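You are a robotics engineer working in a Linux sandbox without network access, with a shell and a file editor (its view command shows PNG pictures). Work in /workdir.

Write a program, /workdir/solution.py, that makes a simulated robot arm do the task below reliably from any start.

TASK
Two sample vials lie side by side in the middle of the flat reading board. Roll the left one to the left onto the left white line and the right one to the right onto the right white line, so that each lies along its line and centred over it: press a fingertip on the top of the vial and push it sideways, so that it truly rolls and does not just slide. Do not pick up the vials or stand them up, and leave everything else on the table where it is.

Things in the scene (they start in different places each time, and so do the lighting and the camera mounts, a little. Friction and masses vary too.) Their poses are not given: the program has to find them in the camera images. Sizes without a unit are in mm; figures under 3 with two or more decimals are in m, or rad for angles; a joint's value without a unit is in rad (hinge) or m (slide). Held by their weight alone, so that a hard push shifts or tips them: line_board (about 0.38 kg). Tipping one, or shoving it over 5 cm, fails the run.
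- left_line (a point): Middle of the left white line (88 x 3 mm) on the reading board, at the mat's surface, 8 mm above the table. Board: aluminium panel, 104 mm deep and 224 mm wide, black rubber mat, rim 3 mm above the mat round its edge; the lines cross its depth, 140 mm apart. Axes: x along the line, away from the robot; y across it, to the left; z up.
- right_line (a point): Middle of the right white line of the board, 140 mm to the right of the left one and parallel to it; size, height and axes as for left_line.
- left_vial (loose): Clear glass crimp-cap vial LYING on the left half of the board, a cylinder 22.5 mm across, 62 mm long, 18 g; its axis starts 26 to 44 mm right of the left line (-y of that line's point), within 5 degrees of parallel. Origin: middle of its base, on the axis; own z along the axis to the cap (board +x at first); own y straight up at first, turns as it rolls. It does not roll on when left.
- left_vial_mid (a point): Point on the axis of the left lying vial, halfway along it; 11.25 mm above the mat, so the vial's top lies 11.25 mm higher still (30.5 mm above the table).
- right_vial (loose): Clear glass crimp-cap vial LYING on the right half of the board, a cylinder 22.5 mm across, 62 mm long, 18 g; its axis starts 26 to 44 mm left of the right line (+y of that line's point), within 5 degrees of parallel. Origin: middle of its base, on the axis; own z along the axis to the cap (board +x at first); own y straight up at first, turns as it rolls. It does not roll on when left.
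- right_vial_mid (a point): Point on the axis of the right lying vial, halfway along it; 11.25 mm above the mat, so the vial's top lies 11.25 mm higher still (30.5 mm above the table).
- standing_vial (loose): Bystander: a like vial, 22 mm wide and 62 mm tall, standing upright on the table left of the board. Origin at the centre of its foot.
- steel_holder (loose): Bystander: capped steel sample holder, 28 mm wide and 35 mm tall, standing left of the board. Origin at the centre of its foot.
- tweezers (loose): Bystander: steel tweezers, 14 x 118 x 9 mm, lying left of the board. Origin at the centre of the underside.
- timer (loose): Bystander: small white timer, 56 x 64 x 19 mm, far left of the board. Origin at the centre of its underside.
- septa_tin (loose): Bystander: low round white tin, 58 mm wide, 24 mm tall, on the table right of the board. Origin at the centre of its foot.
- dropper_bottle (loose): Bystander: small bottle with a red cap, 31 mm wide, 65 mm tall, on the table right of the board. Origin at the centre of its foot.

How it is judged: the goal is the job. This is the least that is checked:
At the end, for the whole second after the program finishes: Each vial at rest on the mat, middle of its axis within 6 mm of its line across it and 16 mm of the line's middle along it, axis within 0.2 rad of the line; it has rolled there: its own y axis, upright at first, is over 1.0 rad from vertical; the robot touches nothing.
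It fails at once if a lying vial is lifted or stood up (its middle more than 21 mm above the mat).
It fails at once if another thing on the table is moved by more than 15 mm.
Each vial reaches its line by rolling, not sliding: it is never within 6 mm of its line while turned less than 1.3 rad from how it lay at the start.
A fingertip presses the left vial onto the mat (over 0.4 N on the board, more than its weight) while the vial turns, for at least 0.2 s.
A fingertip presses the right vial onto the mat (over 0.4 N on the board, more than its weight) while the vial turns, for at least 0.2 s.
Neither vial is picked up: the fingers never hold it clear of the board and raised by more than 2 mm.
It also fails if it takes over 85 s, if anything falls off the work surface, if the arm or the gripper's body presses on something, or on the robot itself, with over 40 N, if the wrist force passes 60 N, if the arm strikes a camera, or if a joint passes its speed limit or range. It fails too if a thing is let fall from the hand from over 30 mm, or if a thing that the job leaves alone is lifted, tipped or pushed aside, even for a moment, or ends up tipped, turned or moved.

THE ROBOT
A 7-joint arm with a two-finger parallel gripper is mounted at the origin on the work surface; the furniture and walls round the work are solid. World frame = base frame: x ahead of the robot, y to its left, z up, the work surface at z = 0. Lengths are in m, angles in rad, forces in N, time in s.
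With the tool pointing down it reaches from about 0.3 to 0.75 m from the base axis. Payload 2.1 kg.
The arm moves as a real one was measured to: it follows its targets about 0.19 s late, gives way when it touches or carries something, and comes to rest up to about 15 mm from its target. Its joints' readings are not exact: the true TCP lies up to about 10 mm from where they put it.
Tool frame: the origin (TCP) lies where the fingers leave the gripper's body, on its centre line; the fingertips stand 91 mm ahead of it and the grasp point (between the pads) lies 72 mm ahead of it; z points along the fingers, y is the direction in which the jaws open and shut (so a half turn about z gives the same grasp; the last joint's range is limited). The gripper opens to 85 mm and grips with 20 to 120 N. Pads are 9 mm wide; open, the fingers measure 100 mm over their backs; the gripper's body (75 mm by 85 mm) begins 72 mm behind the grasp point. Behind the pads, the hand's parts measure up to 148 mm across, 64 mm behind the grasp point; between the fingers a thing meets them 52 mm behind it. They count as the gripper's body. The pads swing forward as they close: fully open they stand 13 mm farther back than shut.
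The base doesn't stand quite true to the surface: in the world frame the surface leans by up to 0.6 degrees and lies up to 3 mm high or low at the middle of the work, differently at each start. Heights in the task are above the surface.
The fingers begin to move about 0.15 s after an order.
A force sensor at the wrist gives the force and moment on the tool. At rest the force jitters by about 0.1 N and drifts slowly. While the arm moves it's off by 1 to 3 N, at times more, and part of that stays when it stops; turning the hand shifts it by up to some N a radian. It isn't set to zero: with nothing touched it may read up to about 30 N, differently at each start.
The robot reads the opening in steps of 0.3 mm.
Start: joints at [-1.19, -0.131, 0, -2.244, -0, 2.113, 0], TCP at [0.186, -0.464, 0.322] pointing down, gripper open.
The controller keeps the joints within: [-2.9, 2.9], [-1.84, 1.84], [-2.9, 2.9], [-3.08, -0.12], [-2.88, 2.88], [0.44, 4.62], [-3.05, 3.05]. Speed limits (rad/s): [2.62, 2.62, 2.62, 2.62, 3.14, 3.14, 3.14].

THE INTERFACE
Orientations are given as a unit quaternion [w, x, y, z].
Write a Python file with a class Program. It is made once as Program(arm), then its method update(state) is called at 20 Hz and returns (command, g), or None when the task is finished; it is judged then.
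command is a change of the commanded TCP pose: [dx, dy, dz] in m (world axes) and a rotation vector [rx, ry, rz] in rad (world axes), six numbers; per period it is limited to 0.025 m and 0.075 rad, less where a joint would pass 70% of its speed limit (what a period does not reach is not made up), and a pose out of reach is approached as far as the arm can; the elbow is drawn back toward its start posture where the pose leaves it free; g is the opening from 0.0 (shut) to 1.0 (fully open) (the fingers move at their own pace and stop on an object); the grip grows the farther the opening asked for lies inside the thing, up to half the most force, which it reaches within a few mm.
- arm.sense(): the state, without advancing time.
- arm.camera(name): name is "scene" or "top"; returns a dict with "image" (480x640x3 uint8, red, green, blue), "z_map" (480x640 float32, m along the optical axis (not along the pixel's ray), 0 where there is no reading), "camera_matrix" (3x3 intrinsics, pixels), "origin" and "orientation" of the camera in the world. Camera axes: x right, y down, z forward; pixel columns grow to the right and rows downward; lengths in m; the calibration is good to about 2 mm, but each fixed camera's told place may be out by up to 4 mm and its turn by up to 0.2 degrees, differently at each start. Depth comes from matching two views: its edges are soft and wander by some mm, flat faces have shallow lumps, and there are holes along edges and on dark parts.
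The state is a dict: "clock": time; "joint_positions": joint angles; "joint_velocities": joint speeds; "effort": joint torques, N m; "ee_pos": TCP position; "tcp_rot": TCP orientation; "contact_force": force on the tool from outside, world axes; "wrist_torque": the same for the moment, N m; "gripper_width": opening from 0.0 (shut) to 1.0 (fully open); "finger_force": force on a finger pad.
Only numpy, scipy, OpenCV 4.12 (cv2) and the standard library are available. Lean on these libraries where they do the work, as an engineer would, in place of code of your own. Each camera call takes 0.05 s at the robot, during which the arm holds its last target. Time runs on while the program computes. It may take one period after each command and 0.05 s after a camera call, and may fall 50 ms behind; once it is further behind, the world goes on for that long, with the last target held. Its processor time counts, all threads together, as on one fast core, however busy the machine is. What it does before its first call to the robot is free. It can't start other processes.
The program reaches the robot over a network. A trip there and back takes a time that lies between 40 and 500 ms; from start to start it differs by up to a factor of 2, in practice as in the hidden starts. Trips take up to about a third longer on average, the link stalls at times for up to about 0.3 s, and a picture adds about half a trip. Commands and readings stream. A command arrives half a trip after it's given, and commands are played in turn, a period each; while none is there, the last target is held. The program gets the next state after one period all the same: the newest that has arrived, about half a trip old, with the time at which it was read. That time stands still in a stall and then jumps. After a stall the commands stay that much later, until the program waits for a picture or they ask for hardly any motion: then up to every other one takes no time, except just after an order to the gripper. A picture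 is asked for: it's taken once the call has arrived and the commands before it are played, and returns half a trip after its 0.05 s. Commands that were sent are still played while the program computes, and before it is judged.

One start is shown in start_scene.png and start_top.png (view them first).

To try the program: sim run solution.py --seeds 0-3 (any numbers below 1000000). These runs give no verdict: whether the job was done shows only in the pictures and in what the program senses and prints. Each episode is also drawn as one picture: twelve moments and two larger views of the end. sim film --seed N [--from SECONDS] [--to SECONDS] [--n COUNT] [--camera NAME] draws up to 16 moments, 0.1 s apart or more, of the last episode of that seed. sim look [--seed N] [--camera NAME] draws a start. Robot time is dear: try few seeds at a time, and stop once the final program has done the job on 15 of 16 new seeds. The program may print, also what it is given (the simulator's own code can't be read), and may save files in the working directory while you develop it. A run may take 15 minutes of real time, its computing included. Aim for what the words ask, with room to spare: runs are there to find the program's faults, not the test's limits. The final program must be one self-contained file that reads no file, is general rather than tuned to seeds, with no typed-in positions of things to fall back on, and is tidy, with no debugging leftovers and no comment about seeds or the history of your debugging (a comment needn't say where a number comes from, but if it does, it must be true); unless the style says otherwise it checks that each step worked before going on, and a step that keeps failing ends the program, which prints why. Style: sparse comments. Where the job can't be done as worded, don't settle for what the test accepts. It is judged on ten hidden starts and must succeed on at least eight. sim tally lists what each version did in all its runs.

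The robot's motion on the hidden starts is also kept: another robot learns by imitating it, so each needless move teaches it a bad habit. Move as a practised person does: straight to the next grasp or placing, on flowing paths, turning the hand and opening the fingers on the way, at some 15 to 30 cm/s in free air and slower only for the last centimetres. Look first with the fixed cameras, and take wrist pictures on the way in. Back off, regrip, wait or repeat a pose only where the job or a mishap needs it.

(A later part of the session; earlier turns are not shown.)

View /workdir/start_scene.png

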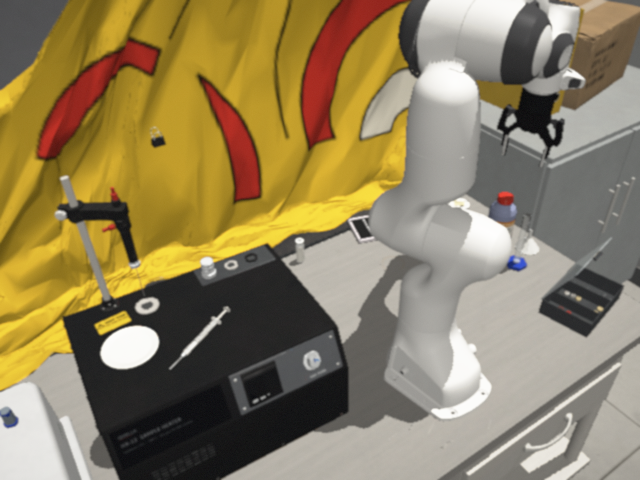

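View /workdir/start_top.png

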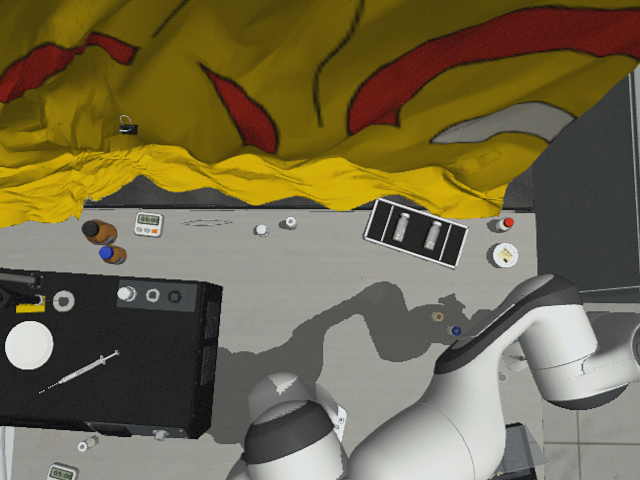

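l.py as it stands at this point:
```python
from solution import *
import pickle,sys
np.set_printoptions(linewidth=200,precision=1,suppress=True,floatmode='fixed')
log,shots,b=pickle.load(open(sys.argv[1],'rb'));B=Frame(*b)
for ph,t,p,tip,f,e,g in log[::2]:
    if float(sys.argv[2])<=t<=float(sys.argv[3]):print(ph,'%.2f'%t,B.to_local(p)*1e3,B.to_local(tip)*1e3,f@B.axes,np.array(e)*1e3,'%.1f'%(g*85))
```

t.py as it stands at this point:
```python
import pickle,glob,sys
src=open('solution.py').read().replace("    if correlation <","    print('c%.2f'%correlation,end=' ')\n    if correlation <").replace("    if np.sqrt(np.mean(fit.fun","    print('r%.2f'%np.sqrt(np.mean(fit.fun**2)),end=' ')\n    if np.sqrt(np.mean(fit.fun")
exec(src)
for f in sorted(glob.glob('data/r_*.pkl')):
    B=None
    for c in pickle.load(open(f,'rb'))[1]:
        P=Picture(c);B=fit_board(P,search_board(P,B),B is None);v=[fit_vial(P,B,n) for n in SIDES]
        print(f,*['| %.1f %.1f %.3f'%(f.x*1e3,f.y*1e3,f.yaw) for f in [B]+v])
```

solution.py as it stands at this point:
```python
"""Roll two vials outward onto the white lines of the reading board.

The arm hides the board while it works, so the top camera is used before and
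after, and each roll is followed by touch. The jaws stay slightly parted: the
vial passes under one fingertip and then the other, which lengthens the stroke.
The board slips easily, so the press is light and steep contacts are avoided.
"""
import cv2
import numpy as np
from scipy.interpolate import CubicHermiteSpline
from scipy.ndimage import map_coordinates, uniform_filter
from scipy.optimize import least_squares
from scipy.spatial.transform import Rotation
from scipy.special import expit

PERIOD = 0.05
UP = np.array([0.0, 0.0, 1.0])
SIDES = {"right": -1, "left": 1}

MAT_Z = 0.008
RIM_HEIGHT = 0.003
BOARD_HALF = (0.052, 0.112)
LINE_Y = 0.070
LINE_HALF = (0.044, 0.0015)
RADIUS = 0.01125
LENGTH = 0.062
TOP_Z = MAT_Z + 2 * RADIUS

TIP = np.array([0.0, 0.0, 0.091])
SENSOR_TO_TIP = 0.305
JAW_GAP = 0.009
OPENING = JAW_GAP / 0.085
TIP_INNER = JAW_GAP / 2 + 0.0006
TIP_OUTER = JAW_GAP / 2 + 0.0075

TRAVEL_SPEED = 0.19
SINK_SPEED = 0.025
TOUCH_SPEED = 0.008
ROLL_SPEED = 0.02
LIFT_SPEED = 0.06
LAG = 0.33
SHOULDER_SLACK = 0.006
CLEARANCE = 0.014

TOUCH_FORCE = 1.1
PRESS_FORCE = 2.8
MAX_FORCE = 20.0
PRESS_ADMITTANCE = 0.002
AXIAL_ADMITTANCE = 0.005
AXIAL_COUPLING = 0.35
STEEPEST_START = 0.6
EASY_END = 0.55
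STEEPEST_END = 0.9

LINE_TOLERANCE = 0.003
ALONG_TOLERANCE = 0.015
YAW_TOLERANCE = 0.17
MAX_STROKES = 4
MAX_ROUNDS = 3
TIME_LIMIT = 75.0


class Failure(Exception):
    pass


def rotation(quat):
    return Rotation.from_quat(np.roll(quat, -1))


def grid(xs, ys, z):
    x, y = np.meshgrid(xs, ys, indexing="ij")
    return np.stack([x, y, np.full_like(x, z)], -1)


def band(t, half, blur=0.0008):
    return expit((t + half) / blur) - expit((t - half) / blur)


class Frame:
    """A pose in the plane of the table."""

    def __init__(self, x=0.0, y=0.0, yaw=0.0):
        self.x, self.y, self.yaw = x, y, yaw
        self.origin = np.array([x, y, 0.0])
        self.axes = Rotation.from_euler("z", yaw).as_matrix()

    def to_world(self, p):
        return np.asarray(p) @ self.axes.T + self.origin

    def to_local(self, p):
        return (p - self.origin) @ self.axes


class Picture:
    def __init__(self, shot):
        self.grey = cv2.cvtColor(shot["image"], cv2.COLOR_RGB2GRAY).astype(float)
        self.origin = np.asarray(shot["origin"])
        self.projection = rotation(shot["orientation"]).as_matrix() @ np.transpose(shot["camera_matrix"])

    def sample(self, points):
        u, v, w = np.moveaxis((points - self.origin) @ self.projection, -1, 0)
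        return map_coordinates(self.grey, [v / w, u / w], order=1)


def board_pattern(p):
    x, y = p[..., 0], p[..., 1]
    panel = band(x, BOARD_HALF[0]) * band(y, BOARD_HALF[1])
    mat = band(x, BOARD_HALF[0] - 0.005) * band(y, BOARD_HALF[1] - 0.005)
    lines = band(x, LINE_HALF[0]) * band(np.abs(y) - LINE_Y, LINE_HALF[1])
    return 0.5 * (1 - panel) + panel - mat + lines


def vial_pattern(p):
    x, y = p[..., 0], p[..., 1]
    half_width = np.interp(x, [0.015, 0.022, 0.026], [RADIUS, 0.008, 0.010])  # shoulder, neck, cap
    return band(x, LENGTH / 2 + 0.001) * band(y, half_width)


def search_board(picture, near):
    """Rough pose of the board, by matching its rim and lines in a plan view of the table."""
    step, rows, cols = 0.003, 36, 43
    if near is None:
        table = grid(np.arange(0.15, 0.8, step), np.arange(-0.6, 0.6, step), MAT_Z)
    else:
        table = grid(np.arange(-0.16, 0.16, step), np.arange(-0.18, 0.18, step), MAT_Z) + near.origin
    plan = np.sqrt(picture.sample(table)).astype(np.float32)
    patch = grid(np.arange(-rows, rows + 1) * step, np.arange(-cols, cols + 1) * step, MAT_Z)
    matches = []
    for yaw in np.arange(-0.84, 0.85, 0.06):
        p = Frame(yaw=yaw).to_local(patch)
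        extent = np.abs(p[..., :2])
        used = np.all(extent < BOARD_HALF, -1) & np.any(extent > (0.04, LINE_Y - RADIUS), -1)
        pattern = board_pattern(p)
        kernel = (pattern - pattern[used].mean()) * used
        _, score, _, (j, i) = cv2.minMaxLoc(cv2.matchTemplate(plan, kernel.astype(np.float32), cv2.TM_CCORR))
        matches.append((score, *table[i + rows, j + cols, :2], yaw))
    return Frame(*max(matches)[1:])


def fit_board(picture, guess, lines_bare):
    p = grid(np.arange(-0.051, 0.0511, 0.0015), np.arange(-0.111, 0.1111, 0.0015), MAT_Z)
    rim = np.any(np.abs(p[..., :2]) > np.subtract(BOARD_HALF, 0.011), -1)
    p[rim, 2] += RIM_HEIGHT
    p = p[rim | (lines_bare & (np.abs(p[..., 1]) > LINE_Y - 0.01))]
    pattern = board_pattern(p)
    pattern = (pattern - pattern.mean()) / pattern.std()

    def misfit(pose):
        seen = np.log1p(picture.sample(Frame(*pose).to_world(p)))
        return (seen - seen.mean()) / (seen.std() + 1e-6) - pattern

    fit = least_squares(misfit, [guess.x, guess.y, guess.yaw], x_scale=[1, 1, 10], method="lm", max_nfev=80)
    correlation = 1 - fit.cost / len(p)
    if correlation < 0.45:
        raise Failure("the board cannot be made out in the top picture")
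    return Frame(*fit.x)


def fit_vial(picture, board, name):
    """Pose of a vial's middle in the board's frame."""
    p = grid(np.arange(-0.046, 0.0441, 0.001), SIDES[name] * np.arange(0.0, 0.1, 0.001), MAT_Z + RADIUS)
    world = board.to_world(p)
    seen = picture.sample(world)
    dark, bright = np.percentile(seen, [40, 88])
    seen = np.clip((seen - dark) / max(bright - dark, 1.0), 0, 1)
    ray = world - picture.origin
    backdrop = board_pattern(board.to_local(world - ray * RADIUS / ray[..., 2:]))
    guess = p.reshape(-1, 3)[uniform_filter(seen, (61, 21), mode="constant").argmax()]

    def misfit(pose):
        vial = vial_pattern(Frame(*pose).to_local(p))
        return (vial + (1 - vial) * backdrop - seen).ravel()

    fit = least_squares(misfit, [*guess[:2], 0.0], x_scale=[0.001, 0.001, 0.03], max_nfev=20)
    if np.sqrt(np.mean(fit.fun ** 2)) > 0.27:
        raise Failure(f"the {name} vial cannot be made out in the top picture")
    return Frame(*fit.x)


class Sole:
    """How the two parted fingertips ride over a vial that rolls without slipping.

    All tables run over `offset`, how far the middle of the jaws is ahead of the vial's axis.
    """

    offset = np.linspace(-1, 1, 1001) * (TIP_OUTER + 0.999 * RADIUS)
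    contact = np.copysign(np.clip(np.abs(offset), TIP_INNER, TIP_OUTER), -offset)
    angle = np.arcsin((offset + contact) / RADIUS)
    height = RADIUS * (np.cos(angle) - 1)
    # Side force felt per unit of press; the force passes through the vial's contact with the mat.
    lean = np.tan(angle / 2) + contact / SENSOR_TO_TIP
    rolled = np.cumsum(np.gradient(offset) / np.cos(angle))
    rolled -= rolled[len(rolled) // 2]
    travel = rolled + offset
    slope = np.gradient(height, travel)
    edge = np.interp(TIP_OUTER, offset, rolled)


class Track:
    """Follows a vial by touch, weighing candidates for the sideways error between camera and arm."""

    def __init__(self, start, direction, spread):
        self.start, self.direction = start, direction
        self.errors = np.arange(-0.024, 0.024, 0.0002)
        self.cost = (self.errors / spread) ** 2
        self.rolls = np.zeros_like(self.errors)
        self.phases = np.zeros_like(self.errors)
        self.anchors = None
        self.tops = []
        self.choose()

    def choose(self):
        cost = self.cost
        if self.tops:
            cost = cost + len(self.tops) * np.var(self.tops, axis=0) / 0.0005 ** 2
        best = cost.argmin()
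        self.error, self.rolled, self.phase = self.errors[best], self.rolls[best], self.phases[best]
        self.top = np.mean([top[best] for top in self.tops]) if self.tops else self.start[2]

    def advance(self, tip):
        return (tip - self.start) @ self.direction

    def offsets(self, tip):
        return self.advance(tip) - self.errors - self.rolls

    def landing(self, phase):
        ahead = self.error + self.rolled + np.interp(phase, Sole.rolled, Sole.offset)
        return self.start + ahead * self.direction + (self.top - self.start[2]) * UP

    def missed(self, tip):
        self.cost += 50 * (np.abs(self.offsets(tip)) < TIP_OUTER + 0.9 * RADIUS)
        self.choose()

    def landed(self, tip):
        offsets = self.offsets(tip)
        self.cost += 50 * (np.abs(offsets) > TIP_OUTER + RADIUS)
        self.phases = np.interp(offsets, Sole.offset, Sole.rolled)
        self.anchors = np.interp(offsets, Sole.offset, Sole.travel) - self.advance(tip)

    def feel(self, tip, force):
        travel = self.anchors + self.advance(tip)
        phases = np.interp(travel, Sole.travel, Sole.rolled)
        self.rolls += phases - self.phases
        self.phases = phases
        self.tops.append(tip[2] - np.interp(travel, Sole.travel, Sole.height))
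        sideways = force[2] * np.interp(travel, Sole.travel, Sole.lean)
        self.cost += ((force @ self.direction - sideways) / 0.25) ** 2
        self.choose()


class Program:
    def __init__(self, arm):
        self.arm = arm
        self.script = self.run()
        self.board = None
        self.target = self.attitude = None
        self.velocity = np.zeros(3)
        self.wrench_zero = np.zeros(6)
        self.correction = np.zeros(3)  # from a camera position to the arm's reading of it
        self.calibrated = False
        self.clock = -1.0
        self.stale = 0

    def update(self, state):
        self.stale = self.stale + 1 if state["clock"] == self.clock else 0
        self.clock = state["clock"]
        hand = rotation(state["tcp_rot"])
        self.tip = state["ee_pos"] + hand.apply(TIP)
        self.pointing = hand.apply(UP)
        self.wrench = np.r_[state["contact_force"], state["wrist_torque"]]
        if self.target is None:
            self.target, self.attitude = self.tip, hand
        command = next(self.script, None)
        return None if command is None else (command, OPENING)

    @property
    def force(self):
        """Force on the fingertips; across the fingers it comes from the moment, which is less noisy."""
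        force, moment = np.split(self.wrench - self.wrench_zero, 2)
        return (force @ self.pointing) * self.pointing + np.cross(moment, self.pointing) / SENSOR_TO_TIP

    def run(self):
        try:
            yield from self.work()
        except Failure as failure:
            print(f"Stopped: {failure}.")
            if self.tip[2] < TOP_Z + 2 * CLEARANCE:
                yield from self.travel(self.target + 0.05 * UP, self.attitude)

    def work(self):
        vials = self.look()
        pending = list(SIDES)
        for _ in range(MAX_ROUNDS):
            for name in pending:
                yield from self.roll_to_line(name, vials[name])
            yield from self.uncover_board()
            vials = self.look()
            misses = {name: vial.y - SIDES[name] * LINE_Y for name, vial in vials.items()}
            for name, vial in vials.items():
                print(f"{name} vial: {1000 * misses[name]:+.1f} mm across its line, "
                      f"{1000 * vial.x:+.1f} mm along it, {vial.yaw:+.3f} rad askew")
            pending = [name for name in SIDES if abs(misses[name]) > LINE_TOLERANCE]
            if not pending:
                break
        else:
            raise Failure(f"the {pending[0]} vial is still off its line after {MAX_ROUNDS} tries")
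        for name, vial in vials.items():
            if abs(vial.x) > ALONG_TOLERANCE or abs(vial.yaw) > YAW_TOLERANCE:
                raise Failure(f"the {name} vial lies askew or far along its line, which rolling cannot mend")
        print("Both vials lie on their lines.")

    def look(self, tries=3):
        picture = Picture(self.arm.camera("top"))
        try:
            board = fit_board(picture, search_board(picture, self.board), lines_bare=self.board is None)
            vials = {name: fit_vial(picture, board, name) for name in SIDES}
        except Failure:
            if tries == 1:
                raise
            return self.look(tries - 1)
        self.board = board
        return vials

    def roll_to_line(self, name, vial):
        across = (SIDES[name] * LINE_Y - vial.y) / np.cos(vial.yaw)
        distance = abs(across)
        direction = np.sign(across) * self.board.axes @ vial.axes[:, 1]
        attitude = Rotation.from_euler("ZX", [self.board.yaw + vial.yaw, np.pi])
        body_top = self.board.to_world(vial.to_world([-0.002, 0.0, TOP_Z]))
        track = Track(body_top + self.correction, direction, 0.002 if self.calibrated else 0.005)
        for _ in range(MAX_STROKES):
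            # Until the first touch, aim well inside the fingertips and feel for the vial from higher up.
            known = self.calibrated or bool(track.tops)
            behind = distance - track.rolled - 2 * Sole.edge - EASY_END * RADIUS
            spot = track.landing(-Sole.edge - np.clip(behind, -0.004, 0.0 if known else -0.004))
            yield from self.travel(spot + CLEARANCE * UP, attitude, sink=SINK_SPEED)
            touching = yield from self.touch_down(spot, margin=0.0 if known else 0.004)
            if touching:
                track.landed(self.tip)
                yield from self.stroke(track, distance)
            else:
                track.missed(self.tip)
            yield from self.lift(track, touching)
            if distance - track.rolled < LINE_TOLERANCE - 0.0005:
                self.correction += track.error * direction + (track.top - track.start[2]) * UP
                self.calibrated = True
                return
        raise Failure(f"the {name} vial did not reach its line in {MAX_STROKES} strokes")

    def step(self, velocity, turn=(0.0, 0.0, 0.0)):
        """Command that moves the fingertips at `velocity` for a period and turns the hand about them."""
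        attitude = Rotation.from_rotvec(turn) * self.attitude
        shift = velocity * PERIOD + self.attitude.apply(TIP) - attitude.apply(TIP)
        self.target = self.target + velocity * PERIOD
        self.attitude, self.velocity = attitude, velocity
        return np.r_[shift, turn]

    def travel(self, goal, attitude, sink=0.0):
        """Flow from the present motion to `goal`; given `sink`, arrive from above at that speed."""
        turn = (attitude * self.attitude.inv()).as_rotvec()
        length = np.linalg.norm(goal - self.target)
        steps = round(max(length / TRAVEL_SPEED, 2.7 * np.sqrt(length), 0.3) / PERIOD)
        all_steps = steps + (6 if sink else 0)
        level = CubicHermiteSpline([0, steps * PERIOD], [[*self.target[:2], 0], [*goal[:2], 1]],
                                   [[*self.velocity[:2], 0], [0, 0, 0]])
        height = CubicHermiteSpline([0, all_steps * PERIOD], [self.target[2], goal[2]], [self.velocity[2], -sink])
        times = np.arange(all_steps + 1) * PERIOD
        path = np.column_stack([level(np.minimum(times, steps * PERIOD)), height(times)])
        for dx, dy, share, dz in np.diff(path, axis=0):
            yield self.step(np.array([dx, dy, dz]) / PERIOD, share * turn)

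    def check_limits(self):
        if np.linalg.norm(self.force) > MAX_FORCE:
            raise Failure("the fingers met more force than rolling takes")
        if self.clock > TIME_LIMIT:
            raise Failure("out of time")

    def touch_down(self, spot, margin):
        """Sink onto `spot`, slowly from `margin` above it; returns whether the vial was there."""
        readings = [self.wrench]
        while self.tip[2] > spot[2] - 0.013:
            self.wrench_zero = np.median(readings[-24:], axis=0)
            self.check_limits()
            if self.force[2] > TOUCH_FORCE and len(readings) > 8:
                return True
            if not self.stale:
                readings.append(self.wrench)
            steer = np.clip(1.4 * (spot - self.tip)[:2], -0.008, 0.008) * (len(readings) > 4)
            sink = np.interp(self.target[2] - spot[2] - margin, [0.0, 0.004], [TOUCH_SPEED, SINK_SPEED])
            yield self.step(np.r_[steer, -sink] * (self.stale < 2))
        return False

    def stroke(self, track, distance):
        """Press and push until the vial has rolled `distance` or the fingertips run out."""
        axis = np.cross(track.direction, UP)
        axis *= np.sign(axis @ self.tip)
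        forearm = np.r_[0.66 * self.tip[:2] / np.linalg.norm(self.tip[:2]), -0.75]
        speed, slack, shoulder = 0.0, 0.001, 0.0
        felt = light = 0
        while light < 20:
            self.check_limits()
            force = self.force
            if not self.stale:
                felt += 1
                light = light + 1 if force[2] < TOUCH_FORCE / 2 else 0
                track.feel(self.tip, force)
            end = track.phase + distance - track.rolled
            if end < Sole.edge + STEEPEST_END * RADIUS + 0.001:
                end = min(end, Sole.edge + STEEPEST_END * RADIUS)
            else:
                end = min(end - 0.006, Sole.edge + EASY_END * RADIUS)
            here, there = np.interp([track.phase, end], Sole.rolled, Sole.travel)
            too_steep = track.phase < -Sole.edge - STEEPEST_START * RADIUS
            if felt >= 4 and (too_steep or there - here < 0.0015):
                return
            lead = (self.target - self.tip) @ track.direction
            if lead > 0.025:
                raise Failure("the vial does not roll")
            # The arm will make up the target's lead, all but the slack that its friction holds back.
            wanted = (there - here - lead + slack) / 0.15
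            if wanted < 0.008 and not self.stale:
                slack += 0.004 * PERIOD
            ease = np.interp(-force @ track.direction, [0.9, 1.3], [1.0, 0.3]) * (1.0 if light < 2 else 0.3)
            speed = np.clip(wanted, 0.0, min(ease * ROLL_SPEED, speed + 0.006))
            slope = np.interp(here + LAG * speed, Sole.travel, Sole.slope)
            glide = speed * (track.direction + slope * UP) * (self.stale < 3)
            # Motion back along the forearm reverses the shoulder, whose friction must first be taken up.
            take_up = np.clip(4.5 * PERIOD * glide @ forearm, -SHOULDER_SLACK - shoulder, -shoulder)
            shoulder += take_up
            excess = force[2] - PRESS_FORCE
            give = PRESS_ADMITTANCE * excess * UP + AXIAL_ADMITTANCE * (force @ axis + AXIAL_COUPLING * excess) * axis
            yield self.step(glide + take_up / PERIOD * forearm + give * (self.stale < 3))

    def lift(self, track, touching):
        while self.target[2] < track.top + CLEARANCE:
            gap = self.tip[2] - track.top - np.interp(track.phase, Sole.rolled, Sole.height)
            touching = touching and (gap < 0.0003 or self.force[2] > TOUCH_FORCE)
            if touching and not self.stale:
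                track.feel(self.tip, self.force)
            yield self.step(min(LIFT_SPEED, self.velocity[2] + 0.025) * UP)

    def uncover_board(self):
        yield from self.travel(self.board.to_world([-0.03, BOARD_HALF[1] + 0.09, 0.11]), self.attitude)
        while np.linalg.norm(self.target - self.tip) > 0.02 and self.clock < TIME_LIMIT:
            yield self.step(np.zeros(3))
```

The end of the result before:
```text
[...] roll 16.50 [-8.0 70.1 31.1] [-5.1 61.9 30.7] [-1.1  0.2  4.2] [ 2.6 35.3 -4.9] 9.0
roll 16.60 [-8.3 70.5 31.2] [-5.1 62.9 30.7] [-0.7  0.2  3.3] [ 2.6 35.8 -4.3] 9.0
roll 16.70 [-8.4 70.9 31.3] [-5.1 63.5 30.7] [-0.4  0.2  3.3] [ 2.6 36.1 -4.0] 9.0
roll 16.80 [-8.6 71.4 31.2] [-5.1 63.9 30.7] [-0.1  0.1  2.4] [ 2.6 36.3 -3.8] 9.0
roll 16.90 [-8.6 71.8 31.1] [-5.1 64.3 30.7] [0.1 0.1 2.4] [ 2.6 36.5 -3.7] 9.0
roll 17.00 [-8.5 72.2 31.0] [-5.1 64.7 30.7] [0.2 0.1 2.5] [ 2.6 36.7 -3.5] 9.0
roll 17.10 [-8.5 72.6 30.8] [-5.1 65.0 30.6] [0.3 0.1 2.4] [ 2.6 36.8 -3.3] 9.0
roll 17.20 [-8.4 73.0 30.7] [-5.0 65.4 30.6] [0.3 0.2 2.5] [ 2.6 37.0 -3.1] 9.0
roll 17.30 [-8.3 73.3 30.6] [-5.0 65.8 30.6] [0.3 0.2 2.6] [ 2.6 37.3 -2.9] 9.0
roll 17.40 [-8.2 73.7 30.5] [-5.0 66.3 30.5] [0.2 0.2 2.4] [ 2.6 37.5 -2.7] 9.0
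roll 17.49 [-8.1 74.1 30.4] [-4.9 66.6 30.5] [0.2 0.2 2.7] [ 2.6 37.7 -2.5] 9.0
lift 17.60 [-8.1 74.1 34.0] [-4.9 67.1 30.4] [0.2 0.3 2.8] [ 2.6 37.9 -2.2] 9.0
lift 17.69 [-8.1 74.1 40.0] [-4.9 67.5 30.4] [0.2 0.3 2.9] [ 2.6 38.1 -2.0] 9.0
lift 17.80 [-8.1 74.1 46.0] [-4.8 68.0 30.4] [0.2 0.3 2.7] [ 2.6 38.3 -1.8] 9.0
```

```bash
cd /workdir; python3 l.py data/r_234984.pkl 9 19| grep -v '^ \|down'; echo; python3 l.py data/r_201136.pkl 14 19.5| grep -v '^ \|down'
```

```text
roll 10.32 [ 0.4 17.3 30.5] [-2.7 14.3 36.1] [-0.7 -0.1  1.7] [  1.0  -0.0 -13.4] 9.0
roll 10.43 [-0.6 19.3 30.8] [-2.7 14.1 36.1] [-0.8 -0.1  1.5] [  1.4  -0.1 -13.9] 9.0
roll 10.53 [-1.5 21.4 31.1] [-2.7 14.0 36.0] [-1.0 -0.2  2.3] [  1.8  -0.2 -14.3] 9.0
roll 10.62 [-2.4 23.5 31.6] [-2.7 13.9 35.9] [-1.2 -0.2  2.9] [  2.0  -0.2 -14.6] 9.0
roll 10.72 [-3.4 25.5 32.1] [-2.7 14.0 35.9] [-1.3 -0.4  2.9] [  2.4  -0.2 -15.0] 9.0
roll 10.82 [-4.4 27.6 32.7] [-2.6 14.6 35.9] [-1.4 -0.5  3.5] [  2.8   0.1 -15.1] 9.0
roll 10.93 [-5.1 29.7 33.6] [-2.3 15.9 35.9] [-1.7 -0.6  5.3] [  3.2   0.8 -14.8] 9.0
roll 11.03 [-5.7 31.8 34.8] [-1.9 17.6 36.0] [-2.0 -0.6  7.0] [  3.6   1.7 -14.4] 9.0
roll 11.12 [-6.4 33.8 36.1] [-1.5 19.6 36.2] [-1.9 -0.3  6.5] [  3.8   2.7 -13.6] 9.0
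roll 11.22 [-7.0 35.9 37.2] [-1.4 21.9 36.4] [-1.5 -0.0  6.1] [  3.8   3.8 -12.4] 9.0
roll 11.32 [-7.0 37.9 37.6] [-1.3 24.4 36.6] [-0.8  0.1  4.3] [  3.8   5.1 -11.2] 9.0
roll 11.43 [-6.9 39.9 37.9] [-1.3 26.9 36.6] [-0.2  0.1  3.6] [ 3.8  6.3 -9.9] 9.0
roll 11.53 [-6.8 41.9 37.8] [-1.2 29.2 36.7] [0.3 0.0 2.1] [ 3.8  7.5 -8.8] 9.0
roll 11.62 [-6.6 43.9 37.5] [-1.2 31.3 36.7] [0.8 0.0 1.5] [ 3.8  8.5 -7.7] 9.0
roll 11.72 [-6.4 45.9 37.1] [-1.1 33.4 36.7] [0.9 0.0 1.3] [ 4.0  9.6 -6.9] 9.0
roll 11.82 [-6.1 47.9 36.5] [-1.1 35.4 36.7] [0.9 0.1 1.3] [ 4.0 10.6 -5.9] 9.0
roll 11.93 [-5.5 49.8 35.5] [-1.1 37.4 36.6] [1.0 0.1 1.5] [ 4.0 11.6 -4.9] 9.0
roll 12.03 [-4.9 51.7 34.1] [-1.2 39.5 36.4] [0.8 0.2 0.9] [ 3.8 12.6 -3.6] 9.0
roll 12.12 [-5.7 53.9 35.1] [-1.5 41.6 36.1] [0.7 0.1 0.4] [ 3.8 13.7 -2.5] 9.0
roll 12.22 [-5.6 55.9 35.1] [-1.9 43.7 35.7] [ 0.6 -0.2  1.1] [ 3.8 14.8 -1.5] 9.0
roll 12.32 [-5.7 57.9 35.4] [-1.7 45.2 35.8] [-0.9 -0.8  4.1] [ 2.8 15.6  0.4] 9.0
roll 12.43 [-5.9 59.8 35.8] [-1.6 46.3 35.9] [-1.3 -0.9  4.5] [ 2.8 16.1  1.0] 9.0
roll 12.53 [-6.0 61.8 36.1] [-1.7 47.8 36.2] [-0.7 -0.6  3.8] [ 2.8 16.9  1.7] 9.0
roll 12.62 [-6.1 63.8 36.4] [-1.6 49.9 36.4] [-1.0 -0.5  4.6] [ 2.8 17.9  2.8] 9.0
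roll 12.72 [-6.2 65.8 36.7] [-1.6 52.3 36.6] [-0.6 -0.3  3.9] [ 2.8 19.2  4.0] 9.0
roll 12.82 [-6.3 67.8 36.8] [-1.6 54.8 36.7] [-0.5 -0.1  3.4] [ 2.8 20.4  5.2] 9.0
roll 12.93 [-6.3 69.8 36.9] [-1.5 57.1 36.7] [-0.3 -0.1  3.3] [ 2.8 21.6  6.4] 9.0
roll 13.03 [-6.3 71.8 37.0] [-1.5 59.3 36.8] [-0.2 -0.1  3.1] [ 2.8 22.7  7.5] 9.0
roll 13.12 [-6.3 73.8 37.0] [-1.5 61.3 36.8] [-0.1 -0.1  2.5] [ 2.8 23.7  8.5] 9.0
roll 13.22 [-6.3 75.8 36.9] [-1.4 63.2 36.8] [-0.1 -0.1  2.5] [ 2.8 24.6  9.5] 9.0
roll 13.32 [-6.2 77.8 36.7] [-1.4 65.2 36.7] [ 0.1 -0.0  2.8] [ 2.8 25.6 10.5] 9.0
roll 13.43 [-6.2 79.6 36.4] [-1.4 67.3 36.7] [0.4 0.1 1.8] [ 2.8 26.7 11.5] 9.0
roll 13.53 [-6.1 80.5 36.1] [-1.5 69.4 36.6] [0.7 0.0 1.1] [ 2.8 27.7 12.5] 9.0
roll 13.62 [-6.1 81.0 35.5] [-1.6 71.5 36.5] [0.7 0.1 0.5] [ 2.8 28.8 13.6] 9.0
roll 13.72 [-6.1 81.5 35.0] [-2.0 73.6 36.2] [0.6 0.1 0.7] [ 2.8 29.8 14.6] 9.0
roll 13.82 [-6.2 81.9 34.3] [-2.5 75.6 35.9] [0.5 0.2 0.2] [ 2.8 30.8 15.6] 9.0
roll 13.93 [-6.3 82.4 33.6] [-3.1 77.2 35.6] [0.4 0.2 0.3] [ 2.8 31.6 16.5] 9.0
roll 14.03 [-6.4 82.8 32.9] [-3.4 78.3 35.3] [0.4 0.2 0.4] [ 2.8 32.2 17.0] 9.0
lift 14.12 [-6.4 82.8 35.9] [-3.6 79.0 35.1] [0.4 0.2 0.3] [ 2.8 32.6 17.4] 9.0
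lift 14.22 [-6.4 82.8 41.9] [-3.7 79.5 35.0] [0.5 0.2 0.4] [ 2.8 32.9 17.7] 9.0
lift 14.32 [-6.4 82.8 47.9] [-3.8 80.0 34.8] [0.5 0.2 0.3] [ 2.8 33.1 17.9] 9.0
roll 16.43 [ 4.2 56.3 32.0] [-4.6 54.1 36.8] [-0.8  0.0  1.8] [ 2.8 33.2 -8.7] 9.0
roll 16.52 [ 3.6 58.2 31.9] [-4.4 54.1 36.7] [-0.9  0.1  2.1] [ 2.8 33.2 -8.8] 9.0
roll 16.62 [ 3.0 60.2 31.8] [-4.0 54.1 36.7] [-0.9  0.1  2.0] [ 2.8 33.2 -8.8] 9.0
roll 16.73 [ 2.4 62.3 31.9] [-3.4 54.0 36.7] [-1.0  0.2  2.4] [ 2.8 33.2 -8.8] 9.0
roll 16.82 [ 1.9 64.3 32.0] [-3.0 54.0 36.7] [-1.1  0.2  3.0] [ 2.8 33.2 -8.8] 9.0
roll 16.93 [ 1.3 65.7 32.1] [-3.0 54.1 36.7] [-1.1 -0.0  3.0] [ 2.8 33.2 -8.7] 9.0
roll 17.02 [ 0.8 66.3 32.2] [-2.9 54.6 36.7] [-1.1 -0.0  3.0] [ 2.8 33.5 -8.5] 9.0
roll 17.12 [ 0.3 66.9 32.3] [-2.9 55.9 36.7] [-1.2 -0.0  3.0] [ 2.8 34.2 -7.8] 9.0
roll 17.22 [-0.2 67.4 32.4] [-2.8 57.5 36.7] [-1.1 -0.0  3.4] [ 2.8 35.0 -7.0] 9.0
roll 17.32 [-0.7 67.8 32.5] [-2.7 59.5 36.7] [-1.1  0.0  3.4] [ 2.8 36.0 -6.0] 9.0
roll 17.43 [-1.1 68.2 32.5] [-2.6 60.8 36.7] [-1.0  0.1  2.9] [ 2.8 36.6 -5.4] 9.0
roll 17.52 [-1.6 68.6 32.5] [-2.6 61.4 36.7] [-1.0  0.1  2.7] [ 2.8 36.9 -5.0] 9.0
roll 17.62 [-2.1 69.1 32.5] [-2.6 61.8 36.7] [-1.1  0.1  2.7] [ 2.8 37.1 -4.9] 9.0
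roll 17.73 [-2.6 69.5 32.4] [-2.6 62.1 36.7] [-1.1  0.1  2.5] [ 2.8 37.3 -4.7] 9.0
roll 17.82 [-3.1 69.9 32.3] [-2.6 62.4 36.7] [-1.0  0.1  2.7] [ 2.8 37.4 -4.5] 9.0
roll 17.93 [-3.6 70.3 32.1] [-2.6 62.8 36.7] [-0.9  0.1  2.6] [ 2.8 37.6 -4.4] 9.0
roll 18.02 [-4.0 70.7 32.0] [-2.6 63.2 36.6] [-0.7  0.1  2.6] [ 2.8 37.8 -4.2] 9.0
roll 18.12 [-4.2 71.1 31.8] [-2.7 63.7 36.6] [-0.5  0.1  2.5] [ 2.8 38.0 -3.9] 9.0
roll 18.23 [-4.4 71.5 31.6] [-2.7 64.1 36.6] [-0.4  0.2  2.6] [ 2.8 38.3 -3.7] 9.0
lift 18.32 [-4.5 71.7 32.7] [-2.7 64.5 36.5] [-0.5  0.2  2.8] [ 2.8 38.5 -3.5] 9.0
lift 18.43 [-4.5 71.7 38.2] [-2.7 65.0 36.4] [-0.6  0.3  3.3] [ 2.8 38.7 -3.2] 9.0
lift 18.52 [-4.5 71.7 44.2] [-2.7 65.5 36.4] [-0.6  0.3  3.5] [ 2.8 38.9 -3.0] 9.0
lift 18.62 [-4.5 71.7 50.2] [-2.7 66.0 36.3] [-0.6  0.4  3.5] [ 2.8 39.2 -2.8] 9.0

roll 15.05 [-6.1 16.2 26.5] [-8.8 13.2 30.9] [-0.8 -0.1  2.2] [  1.2   0.0 -13.8] 9.0
roll 15.15 [-6.9 18.2 26.8] [-8.8 13.1 30.9] [-0.8 -0.1  2.0] [  1.6  -0.1 -14.3] 9.0
roll 15.25 [-7.7 20.3 27.1] [-8.8 13.0 30.8] [-1.0 -0.1  2.3] [  1.8  -0.1 -14.5] 9.0
roll 15.26 [-8.6 22.4 27.5] [-8.8 13.0 30.8] [-1.0 -0.2  2.3] [  1.8  -0.1 -14.5] 9.0
roll 15.45 [-9.4 24.5 28.0] [-8.7 13.5 30.8] [-1.2 -0.4  3.2] [  2.6   0.2 -15.1] 9.0
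roll 15.55 [-10.1  26.6  28.7] [-8.4 14.8 30.8] [-1.4 -0.5  4.6] [  3.0   0.8 -14.8] 9.0
roll 15.65 [-10.6  28.7  29.8] [-8.0 16.4 30.9] [-1.6 -0.6  6.3] [  3.4   1.6 -14.4] 9.0
roll 15.75 [-11.2  30.7  30.9] [-7.5 18.2 31.1] [-1.6 -0.3  5.7] [  3.8   2.6 -13.9] 9.0
roll 15.85 [-11.8  32.8  32.0] [-7.2 20.3 31.2] [-1.6 -0.1  5.8] [  3.8   3.6 -12.9] 9.0
roll 15.95 [-12.2  34.9  32.7] [-7.2 22.7 31.4] [-0.6 -0.0  3.9] [  4.0   4.8 -11.9] 9.0
roll 16.04 [-12.2  36.9  33.0] [-7.0 24.9 31.5] [-0.2 -0.0  3.5] [  4.0   5.9 -10.8] 9.0
roll 16.15 [-12.0  38.9  33.1] [-6.9 27.4 31.6] [ 0.3 -0.1  2.6] [ 4.0  7.2 -9.5] 9.0
roll 16.25 [-11.7  40.9  32.8] [-6.8 29.5 31.6] [ 0.8 -0.1  1.5] [ 4.0  8.2 -8.5] 9.0
roll 16.35 [-11.3  42.9  32.5] [-6.7 31.5 31.7] [ 1.0 -0.1  1.6] [ 4.0  9.3 -7.5] 9.0
roll 16.45 [-11.0  44.8  32.0] [-6.6 33.5 31.6] [ 0.8 -0.0  1.3] [ 4.0 10.3 -6.5] 9.0
roll 16.55 [-10.6  46.8  31.3] [-6.6 35.5 31.5] [ 0.9 -0.0  1.1] [ 4.0 11.3 -5.4] 9.0
roll 16.64 [-10.0  48.7  30.2] [-6.6 37.4 31.4] [0.7 0.1 1.6] [ 4.0 12.2 -4.5] 9.0
roll 16.75 [-9.9 50.7 29.7] [-6.9 39.7 31.1] [0.6 0.1 1.1] [ 4.0 13.3 -3.4] 9.0
roll 16.85 [-10.4  52.8  30.3] [-7.2 41.8 30.8] [0.4 0.1 0.6] [ 3.8 14.4 -2.1] 9.0
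roll 16.95 [-10.3  54.8  30.6] [-7.1 43.5 30.7] [-0.6 -0.8  4.0] [ 2.2 15.3  0.5] 9.0
roll 17.04 [-10.4  56.3  31.1] [-7.0 44.6 30.8] [-1.1 -1.0  4.8] [ 2.2 15.9  1.0] 9.0
roll 17.15 [-10.5  58.2  31.5] [-6.9 45.9 31.1] [-0.9 -0.8  4.4] [ 2.2 16.6  1.7] 9.0
roll 17.25 [-10.5  60.2  31.8] [-6.8 47.8 31.3] [-0.9 -0.6  4.5] [ 2.2 17.5  2.7] 9.0
roll 17.35 [-10.6  62.2  32.1] [-6.7 50.1 31.6] [-0.7 -0.3  3.8] [ 2.2 18.7  3.9] 9.0
roll 17.45 [-10.6  64.2  32.2] [-6.6 52.4 31.7] [-0.5 -0.2  3.2] [ 2.2 19.8  5.0] 9.0
roll 17.55 [-10.6  66.2  32.3] [-6.5 54.5 31.8] [-0.4 -0.2  3.4] [ 2.2 20.9  6.1] 9.0
roll 17.65 [-10.6  68.2  32.3] [-6.4 56.6 31.8] [-0.2 -0.2  2.6] [ 2.2 21.9  7.1] 9.0
roll 17.75 [-10.7  70.2  32.2] [-6.3 58.6 31.8] [-0.1 -0.2  2.0] [ 2.2 22.9  8.1] 9.0
roll 17.85 [-10.7  72.2  32.1] [-6.2 60.6 31.8] [-0.1 -0.2  2.3] [ 2.2 23.9  9.1] 9.0
roll 17.95 [-10.7  74.2  31.9] [-6.1 62.6 31.8] [ 0.0 -0.1  2.4] [ 2.2 24.9 10.1] 9.0
roll 18.05 [-10.5  76.2  31.6] [-6.1 64.6 31.8] [ 0.3 -0.2  2.5] [ 2.2 25.9 11.1] 9.0
roll 18.15 [-10.1  78.1  30.9] [-6.0 66.7 31.8] [ 0.6 -0.1  1.6] [ 2.2 27.0 12.2] 9.0
roll 18.25 [-10.0  79.2  30.4] [-6.0 68.7 31.7] [ 0.7 -0.1  0.8] [ 2.2 28.0 13.2] 9.0
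roll 18.35 [-9.9 79.7 30.0] [-6.3 70.8 31.5] [0.6 0.1 1.3] [ 2.2 29.0 14.2] 9.0
roll 18.45 [-9.8 80.2 29.4] [-6.6 72.9 31.3] [0.5 0.0 0.8] [ 2.2 30.1 15.3] 9.0
roll 18.55 [-9.9 80.6 28.8] [-7.1 74.8 31.0] [0.3 0.1 0.3] [ 2.2 31.0 16.2] 9.0
roll 18.65 [-9.9 81.0 28.1] [-7.5 76.2 30.7] [0.4 0.1 0.6] [ 2.2 31.7 16.9] 9.0
roll 18.75 [-9.9 81.4 27.3] [-7.8 77.1 30.5] [0.4 0.1 0.3] [ 2.2 32.2 17.4] 9.0
lift 18.85 [-9.9 81.6 27.8] [-7.9 77.6 30.3] [0.4 0.1 0.6] [ 2.2 32.5 17.7] 9.0
lift 18.95 [-9.9 81.6 32.9] [-8.0 78.1 30.1] [0.5 0.1 0.7] [ 2.2 32.8 17.9] 9.0
lift 19.05 [-9.9 81.6 38.9] [-8.1 78.7 30.0] [0.4 0.1 0.6] [ 2.2 33.0 18.2] 9.0
lift 19.15 [-9.9 81.6 44.9] [-8.2 79.3 29.8] [0.4 0.2 0.6] [ 2.2 33.4 18.5] 9.0
```

```bash
cd /workdir; python3 - <<'E'
s=open('solution.py').read()
def rep(a,b):
    global s
    assert s.count(a)==1,a
    s=s.replace(a,b)
rep("PRESS_FORCE = 2.8","PRESS_FORCE = 3.0\nAXIAL_FORCE = -0.3")
rep("EASY_END = 0.55","EASY_END = 0.3")
rep("AXIAL_COUPLING = 0.35","AXIAL_COUPLING = 0.45")
rep("""            take_up = np.clip(4.5 * PERIOD * glide @ forearm, -SHOULDER_SLACK - shoulder, -shoulder)
""","""            course = track.direction + slope * (abs(ahead) > Sole.edge + TIP_OUTER) * UP
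            take_up = 0.85 * speed * PERIOD * np.tanh(course @ forearm / 0.07)
            take_up = np.clip(take_up, -SHOULDER_SLACK - shoulder, -shoulder)
""")
rep("""            slope = np.interp(here + LAG * speed, Sole.travel, Sole.slope)
            glide = speed * (track.direction + slope * UP) * (self.stale < 3)
""","""            ahead = here + LAG * speed
            slope = np.interp(ahead, Sole.travel, Sole.slope)
            glide = speed * (track.direction + slope * UP)
""")
rep("""            give = PRESS_ADMITTANCE * excess * UP + AXIAL_ADMITTANCE * (force @ axis + AXIAL_COUPLING * excess) * axis
            yield self.step(glide + take_up / PERIOD * forearm + give * (self.stale < 3))
""","""            axial_excess = force @ axis - AXIAL_FORCE + AXIAL_COUPLING * excess
            give = PRESS_ADMITTANCE * excess * UP + AXIAL_ADMITTANCE * axial_excess * axis
            yield self.step(glide + take_up / PERIOD * forearm + give)
""")
rep("""            self.check_limits()
            force = self.force
""","""            while self.stale >= 3:
                yield self.step(np.zeros(3))
            self.check_limits()
            force = self.force
""")
rep("""            if wanted < 0.008 and not self.stale:
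                slack += 0.004 * PERIOD
""","""            if wanted > ROLL_SPEED:
                slack = np.clip(lead - LAG * speed, 0.0, 0.004)
            elif wanted < 0.008 and not self.stale:
                slack += 0.005 * PERIOD
""")
rep("there - here < 0.0015","there - here < 0.003")
rep("yield from self.travel(spot + CLEARANCE * UP, attitude","margin = 0.0 if known else 0.005\n            yield from self.travel(spot + (CLEARANCE + margin) * UP, attitude")
rep("margin=0.0 if known else 0.004","margin")
open('solution.py','w').write(s)
E
cat solution.py tail.py > dev.py; sim run dev.py --seeds 4-5;sim run dev.py --seeds 7-9
```

```text
seed 4: ran (23.24 s, 0.15 s of it while the program computed)
  peaks (forces smoothed over 0.04 s; joint_speed as a share of its limit): {'wrist_N': 6.29, 'joint_speed': 0.15}
  printed:
    look t=0.0 board 403.7 -233.3 -0.332 | 8.0 -34.5 -0.003 | 4.7 30.9 -0.053
      down True 0.9s [-3.6  1.7  6.5] mu 0.21 roll 1.7s F 1.5-3.6 d 35.5 ph0 2.9 ph 2.0 rolled 15.9 err 4.0 top 37.2 rms 0.08
      down True 1.3s [-3.7  0.5  0.1] mu 0.19 roll 2.6s F 2.2-4.6 d 35.5 ph0 -8.7 ph 12.0 rolled 36.5 err 4.0 top 37.2 rms 0.16
      down True 1.5s [-1.7 -0.3 -1.1] mu 0.19 roll 3.4s F 0.3-6.2 d 39.2 ph0 -15.0 ph 15.9 rolled 30.9 err 2.4 top 36.6 rms 0.19
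      down True 1.2s [-3.5  0.   0.2] mu 0.19 roll 1.4s F 1.4-3.1 d 39.2 ph0 -8.3 ph -0.3 rolled 39.0 err 2.4 top 36.6 rms 0.19
    look t=21.5 board 405.2 -233.5 -0.332 | 8.0 -72.7 -0.001 | 4.4 71.1 -0.012
    right vial: -2.7 mm across its line, +8.0 mm along it, -0.001 rad askew
    left vial: +1.1 mm across its line, +4.4 mm along it, -0.012 rad askew
    Both vials lie on their lines.
    data/r_234984.pkl
seed 5: ran (28.71 s, 0.13 s of it while the program computed)
  peaks (forces smoothed over 0.04 s; joint_speed as a share of its limit): {'wrist_N': 5.99, 'joint_speed': 0.14}
  printed:
    look t=0.0 board 403.2 -212.8 -0.281 | -2.0 -27.8 -0.041 | -1.8 29.8 -0.073
      down True 1.8s [-1.7  0.2  0.7] mu 0.19 roll 1.3s F 1.7-3.1 d 42.3 ph0 4.0 ph 17.2 rolled 12.3 err -12.8 top 31.2 rms 0.09
      down False 2.9s [ -1.7   0.4 -13.3] ph -1.1 rolled 12.3 err 5.0 top 31.2 rms 0.19
      down True 1.2s [-2.3  0.8 -0. ] mu 0.21 roll 3.5s F 1.5-5.4 d 42.3 ph0 -12.2 ph 18.9 rolled 43.0 err 3.8 top 31.0 rms 0.22
      down True 1.2s [-1.7 -0.4 -0.1] mu 0.19 roll 3.4s F 0.5-6.0 d 40.3 ph0 -14.5 ph 16.1 rolled 30.6 err 1.8 top 31.5 rms 0.28
      down True 1.2s [-3.2  0.8  0.2] mu 0.17 roll 1.6s F 0.6-3.2 d 40.3 ph0 -8.0 ph 0.3 rolled 38.9 err 2.2 top 31.7 rms 0.27
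    look t=27.0 board 404.2 -212.9 -0.288 | -3.4 -71.0 -0.042 | -1.5 70.0 -0.040
    right vial: -1.0 mm across its line, -3.4 mm along it, -0.042 rad askew
    left vial: -0.0 mm across its line, -1.5 mm along it, -0.040 rad askew
    Both vials lie on their lines.
    data/r_201136.pkl
seed 4 drawn, picture: /workdir/pics/film_21_4.png
seed 5 drawn, picture: /workdir/pics/film_21_5.png
2 run
seed 7: ran (23.21 s, 0.13 s of it while the program computed)
  peaks (forces smoothed over 0.04 s; joint_speed as a share of its limit): {'wrist_N': 6.13, 'joint_speed': 0.13}
  printed:
    look t=0.0 board 402.5 -206.7 -0.293 | 6.9 -37.2 -0.032 | 0.9 43.1 0.052
      down True 1.5s [-1.8  0.3  2.9] mu 0.25 roll 1.5s F 1.8-3.5 d 32.8 ph0 3.0 ph 16.6 rolled 13.6 err -11.0 top 33.4 rms 0.17
      down False 2.8s [ -1.7   0.5 -13. ] ph 0.1 rolled 13.7 err 5.2 top 33.5 rms 0.08
      down True 1.5s [-2.7  0.7  0.1] mu 0.20 roll 2.2s F 1.5-3.8 d 32.8 ph0 -9.7 ph 10.2 rolled 33.7 err 6.2 top 33.4 rms 0.15
      down True 1.2s [-1.6 -0.4  0.2] mu 0.21 roll 3.0s F 1.3-5.7 d 27.0 ph0 -14.3 ph 13.2 rolled 27.4 err 2.6 top 34.0 rms 0.26
    look t=21.6 board 403.0 -206.7 -0.292 | 6.0 -71.8 -0.037 | -0.5 70.8 0.052
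    right vial: -1.8 mm across its line, +6.0 mm along it, -0.037 rad askew
    left vial: +0.8 mm across its line, -0.5 mm along it, +0.052 rad askew
    Both vials lie on their lines.
    data/r_220846.pkl
seed 8: ran (24.27 s, 0.17 s of it while the program computed)
  peaks (forces smoothed over 0.04 s; joint_speed as a share of its limit): {'wrist_N': 6.35, 'joint_speed': 0.13}
  printed:
    look t=0.0 board 392.0 -201.7 -0.154 | -1.2 -37.0 -0.038 | 8.1 32.2 -0.018
      down True 1.6s [-1.5  0.3  3.2] mu 0.17 roll 1.5s F 2.0-3.6 d 33.0 ph0 4.1 ph 0.5 rolled 12.5 err 3.6 top 33.7 rms 0.05
      down True 1.3s [-3.8  1.4  0.1] mu 0.21 roll 2.7s F 2.0-4.9 d 33.0 ph0 -9.7 ph 11.8 rolled 34.0 err 3.8 top 33.7 rms 0.09
      down True 1.4s [-1.6  0.3 -0.7] mu 0.24 roll 3.4s F 1.3-6.5 d 37.8 ph0 -13.3 ph 16.0 rolled 29.4 err 1.4 top 33.1 rms 0.19
      down True 1.2s [-4.4  1.5  0.2] mu 0.21 roll 1.6s F 1.2-5.5 d 37.8 ph0 -6.9 ph 0.6 rolled 37.4 err 2.2 top 33.2 rms 0.18
    look t=22.5 board 393.4 -201.6 -0.163 | -2.3 -72.0 -0.036 | 8.9 70.3 -0.019
    right vial: -2.0 mm across its line, -2.3 mm along it, -0.036 rad askew
    left vial: +0.3 mm across its line, +8.9 mm along it, -0.019 rad askew
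    Both vials lie on their lines.
    data/r_204535.pkl
seed 9: ran (28.47 s, 0.16 s of it while the program computed)
  peaks (forces smoothed over 0.04 s; joint_speed as a share of its limit): {'wrist_N': 5.08, 'joint_speed': 0.19}
  printed:
    look t=0.0 board 411.8 -248.5 -0.156 | -2.2 -38.7 -0.068 | 6.1 44.6 0.070
      down True 1.5s [-0.3 -0.4  2.6] mu 0.18 roll 1.6s F 1.5-3.3 d 31.4 ph0 0.5 ph 16.4 rolled 15.7 err -8.2 top 34.0 rms 0.10
      down False 2.8s [ -1.6   0.9 -13.1] ph -1.4 rolled 15.7 err 9.2 top 34.0 rms 0.14
      down True 1.1s [-3.5  1.5  0.2] mu 0.19 roll 2.0s F 1.3-4.5 d 31.4 ph0 -9.8 ph 6.9 rolled 32.4 err 9.6 top 34.1 rms 0.17
      down True 1.4s [-1.5  0.1 -1.2] mu 0.17 roll 3.0s F 1.6-5.0 d 25.4 ph0 -12.7 ph 13.2 rolled 25.9 err 3.0 top 33.1 rms 0.15
    look t=21.1 board 412.5 -248.3 -0.159 | -4.2 -73.1 -0.068 | 4.2 70.7 0.068
    right vial: -3.1 mm across its line, -4.2 mm along it, -0.068 rad askew
    left vial: +0.7 mm across its line, +4.2 mm along it, +0.068 rad askew
      down True 1.0s [-2.4  0.9  1. ] mu 0.19 roll 0.8s F -0.1-3.9 d 3.1 ph0 -6.5 ph -4.1 rolled 2.4 err -1.0 top 34.1 rms 0.11
    look t=26.9 board 414.6 -248.8 -0.130 | -4.1 -70.7 -0.070 | 4.3 70.6 0.064
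    right vial: -0.7 mm across its line, -4.1 mm along it, -0.070 rad askew
    left vial: +0.6 mm across its line, +4.3 mm along it, +0.064 rad askew
    Both vials lie on their lines.
    data/r_206412.pkl
seed 7 drawn, picture: /workdir/pics/film_24_7.png
seed 8 drawn, picture: /workdir/pics/film_24_8.png
seed 9 drawn, picture: /workdir/pics/film_24_9.png
3 run
```

```bash
cd /workdir; cat > rp.py <<'E'
from solution import *
import pickle,glob
for f in sorted(glob.glob('data/r_*.pkl')):
    log,shots,b=pickle.load(open(f,'rb'))
    if log[-1][-1]*85>10: continue
    P=Picture(shots[0]);B=fit_board(P,search_board(P,None),True);v=fit_vial(P,B,'right');out=[]
    for shift in (0,0.006,0.012):
        d=-B.axes@v.axes[:,1];tr=Track(B.to_world(v.to_world([-.002,0,TOP_Z]))+shift*d,d,.005);E=[];lt=0
        for ph,t,p,tip,F,e,g in log:
            if ph=='lift':break
            if ph=='roll' and t!=lt:
                if not E: tr.landed(tip)
                tr.feel(tip,F);E.append((tr.error+shift)*1e3)
            lt=t
        E=np.array(E);out.append('4th %.1f end %.1f alias %d/%d'%(E[3],E[-1],(abs(E-E[3])>8).sum(),len(E)))
    print(f,*out,sep=' | ')
E
python3 rp.py; python3 - <<'E'
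s=open('solution.py').read()
def rep(a,b):
    global s
    assert s.count(a)==1,a
    s=s.replace(a,b)
rep("EASY_END = 0.3\n","EASY_END = 0.3\nTELLING_END = 0.7  # steeper than any contact in the gap, so it tells the two fingertips apart\n")
rep("TOP_Z = MAT_Z + 2 * RADIUS\n","TOP_Z = MAT_Z + 2 * RADIUS\nROLLING_RESISTANCE = 0.05\nOVERRUN = 0.001\n")
rep("+ contact / SENSOR_TO_TIP","+ contact / SENSOR_TO_TIP - ROLLING_RESISTANCE")
rep("        self.tops = []\n","        self.tops, self.pushes = [], []\n")
rep("""            cost = cost + len(self.tops) * np.var(self.tops, axis=0) / 0.0005 ** 2
""","""            scatter = np.var(self.tops, axis=0) / 0.0007 ** 2 + np.var(self.pushes, axis=0) / 0.35 ** 2
            cost = cost + len(self.tops) * scatter + (np.mean(self.pushes, axis=0) / 0.15) ** 2
""")
rep("        self.cost += ((force @ self.direction - sideways) / 0.25) ** 2\n","        self.pushes.append(force @ self.direction - sideways)\n")
rep("Sole.edge + EASY_END * RADIUS)","Sole.edge + (EASY_END if self.calibrated else TELLING_END) * RADIUS)")
rep("distance = abs(across)","distance = abs(across) - OVERRUN")
rep("MAX_STROKES = 4","MAX_STROKES = 5")
open('solution.py','w').write(s)
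E
echo; python3 rp.py
```

```text
data/r_201136.pkl | 4th 5.8 end -11.8 alias 7/26 | 4th 6.2 end 6.2 alias 0/26 | 4th 6.4 end 6.2 alias 0/26
data/r_204535.pkl | 4th 5.8 end -12.2 alias 6/29 | 4th 6.0 end 6.0 alias 0/29 | 4th 6.2 end 6.2 alias 0/29
data/r_206412.pkl | 4th -8.0 end -8.0 alias 0/31 | 4th 9.4 end -8.0 alias 8/31 | 4th 9.6 end 9.6 alias 0/31
data/r_207415.pkl | 4th 6.4 end 7.4 alias 6/81 | 4th 6.6 end 7.4 alias 0/81 | 4th 6.8 end 7.4 alias 0/81
data/r_211764.pkl | 4th 5.0 end 2.8 alias 0/58 | 4th 5.4 end 2.8 alias 0/58 | 4th 5.8 end 2.8 alias 0/58
data/r_219332.pkl | 4th 5.6 end 4.2 alias 12/70 | 4th 5.8 end 4.2 alias 0/70 | 4th 6.2 end 4.2 alias 0/70
data/r_220846.pkl | 4th 6.8 end -10.8 alias 11/29 | 4th 7.2 end 7.0 alias 0/29 | 4th 7.4 end 7.2 alias 0/29
data/r_234984.pkl | 4th 5.6 end 5.4 alias 0/29 | 4th 5.8 end 5.4 alias 0/29 | 4th 6.2 end 5.6 alias 0/29

data/r_201136.pkl | 4th -0.8 end 3.4 alias 0/26 | 4th 5.2 end 5.0 alias 0/26 | 4th 5.6 end 5.2 alias 0/26
data/r_204535.pkl | 4th -1.0 end 3.0 alias 0/29 | 4th 5.0 end 5.0 alias 0/29 | 4th 5.4 end 5.0 alias 0/29
data/r_206412.pkl | 4th 7.6 end -8.0 alias 21/31 | 4th 8.2 end 9.0 alias 0/31 | 4th 8.8 end 9.2 alias 0/31
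data/r_207415.pkl | 4th 5.4 end 7.4 alias 3/81 | 4th 5.6 end 7.4 alias 0/81 | 4th 6.0 end 7.4 alias 0/81
data/r_211764.pkl | 4th -0.2 end 2.4 alias 0/58 | 4th 4.4 end 2.4 alias 0/58 | 4th 5.0 end 2.4 alias 0/58
data/r_219332.pkl | 4th 4.4 end 4.0 alias 0/70 | 4th 4.8 end 4.0 alias 0/70 | 4th 5.4 end 4.0 alias 0/70
data/r_220846.pkl | 4th 5.8 end 6.0 alias 0/29 | 4th 6.2 end 6.2 alias 0/29 | 4th 6.6 end 6.4 alias 0/29
data/r_234984.pkl | 4th 4.4 end 4.6 alias 0/29 | 4th 4.8 end 4.8 alias 0/29 | 4th 5.2 end 5.0 alias 0/29
Traceback (most recent call last):
  File "/workdir/rp.py", line 15, in <module>
    E=np.array(E);out.append('4th %.1f end %.1f alias %d/%d'%(E[3],E[-1],(abs(E-E[3])>8).sum(),len(E)))
                                                              ~^^^
IndexError: index 3 is out of bounds for axis 0 with size 3
Traceback (most recent call last):
  File "/workdir/rp.py", line 15, in <module>
    E=np.array(E);out.append('4th %.1f end %.1f alias %d/%d'%(E[3],E[-1],(abs(E-E[3])>8).sum(),len(E)))
                                                              ~^^^
IndexError: index 3 is out of bounds for axis 0 with size 3
```

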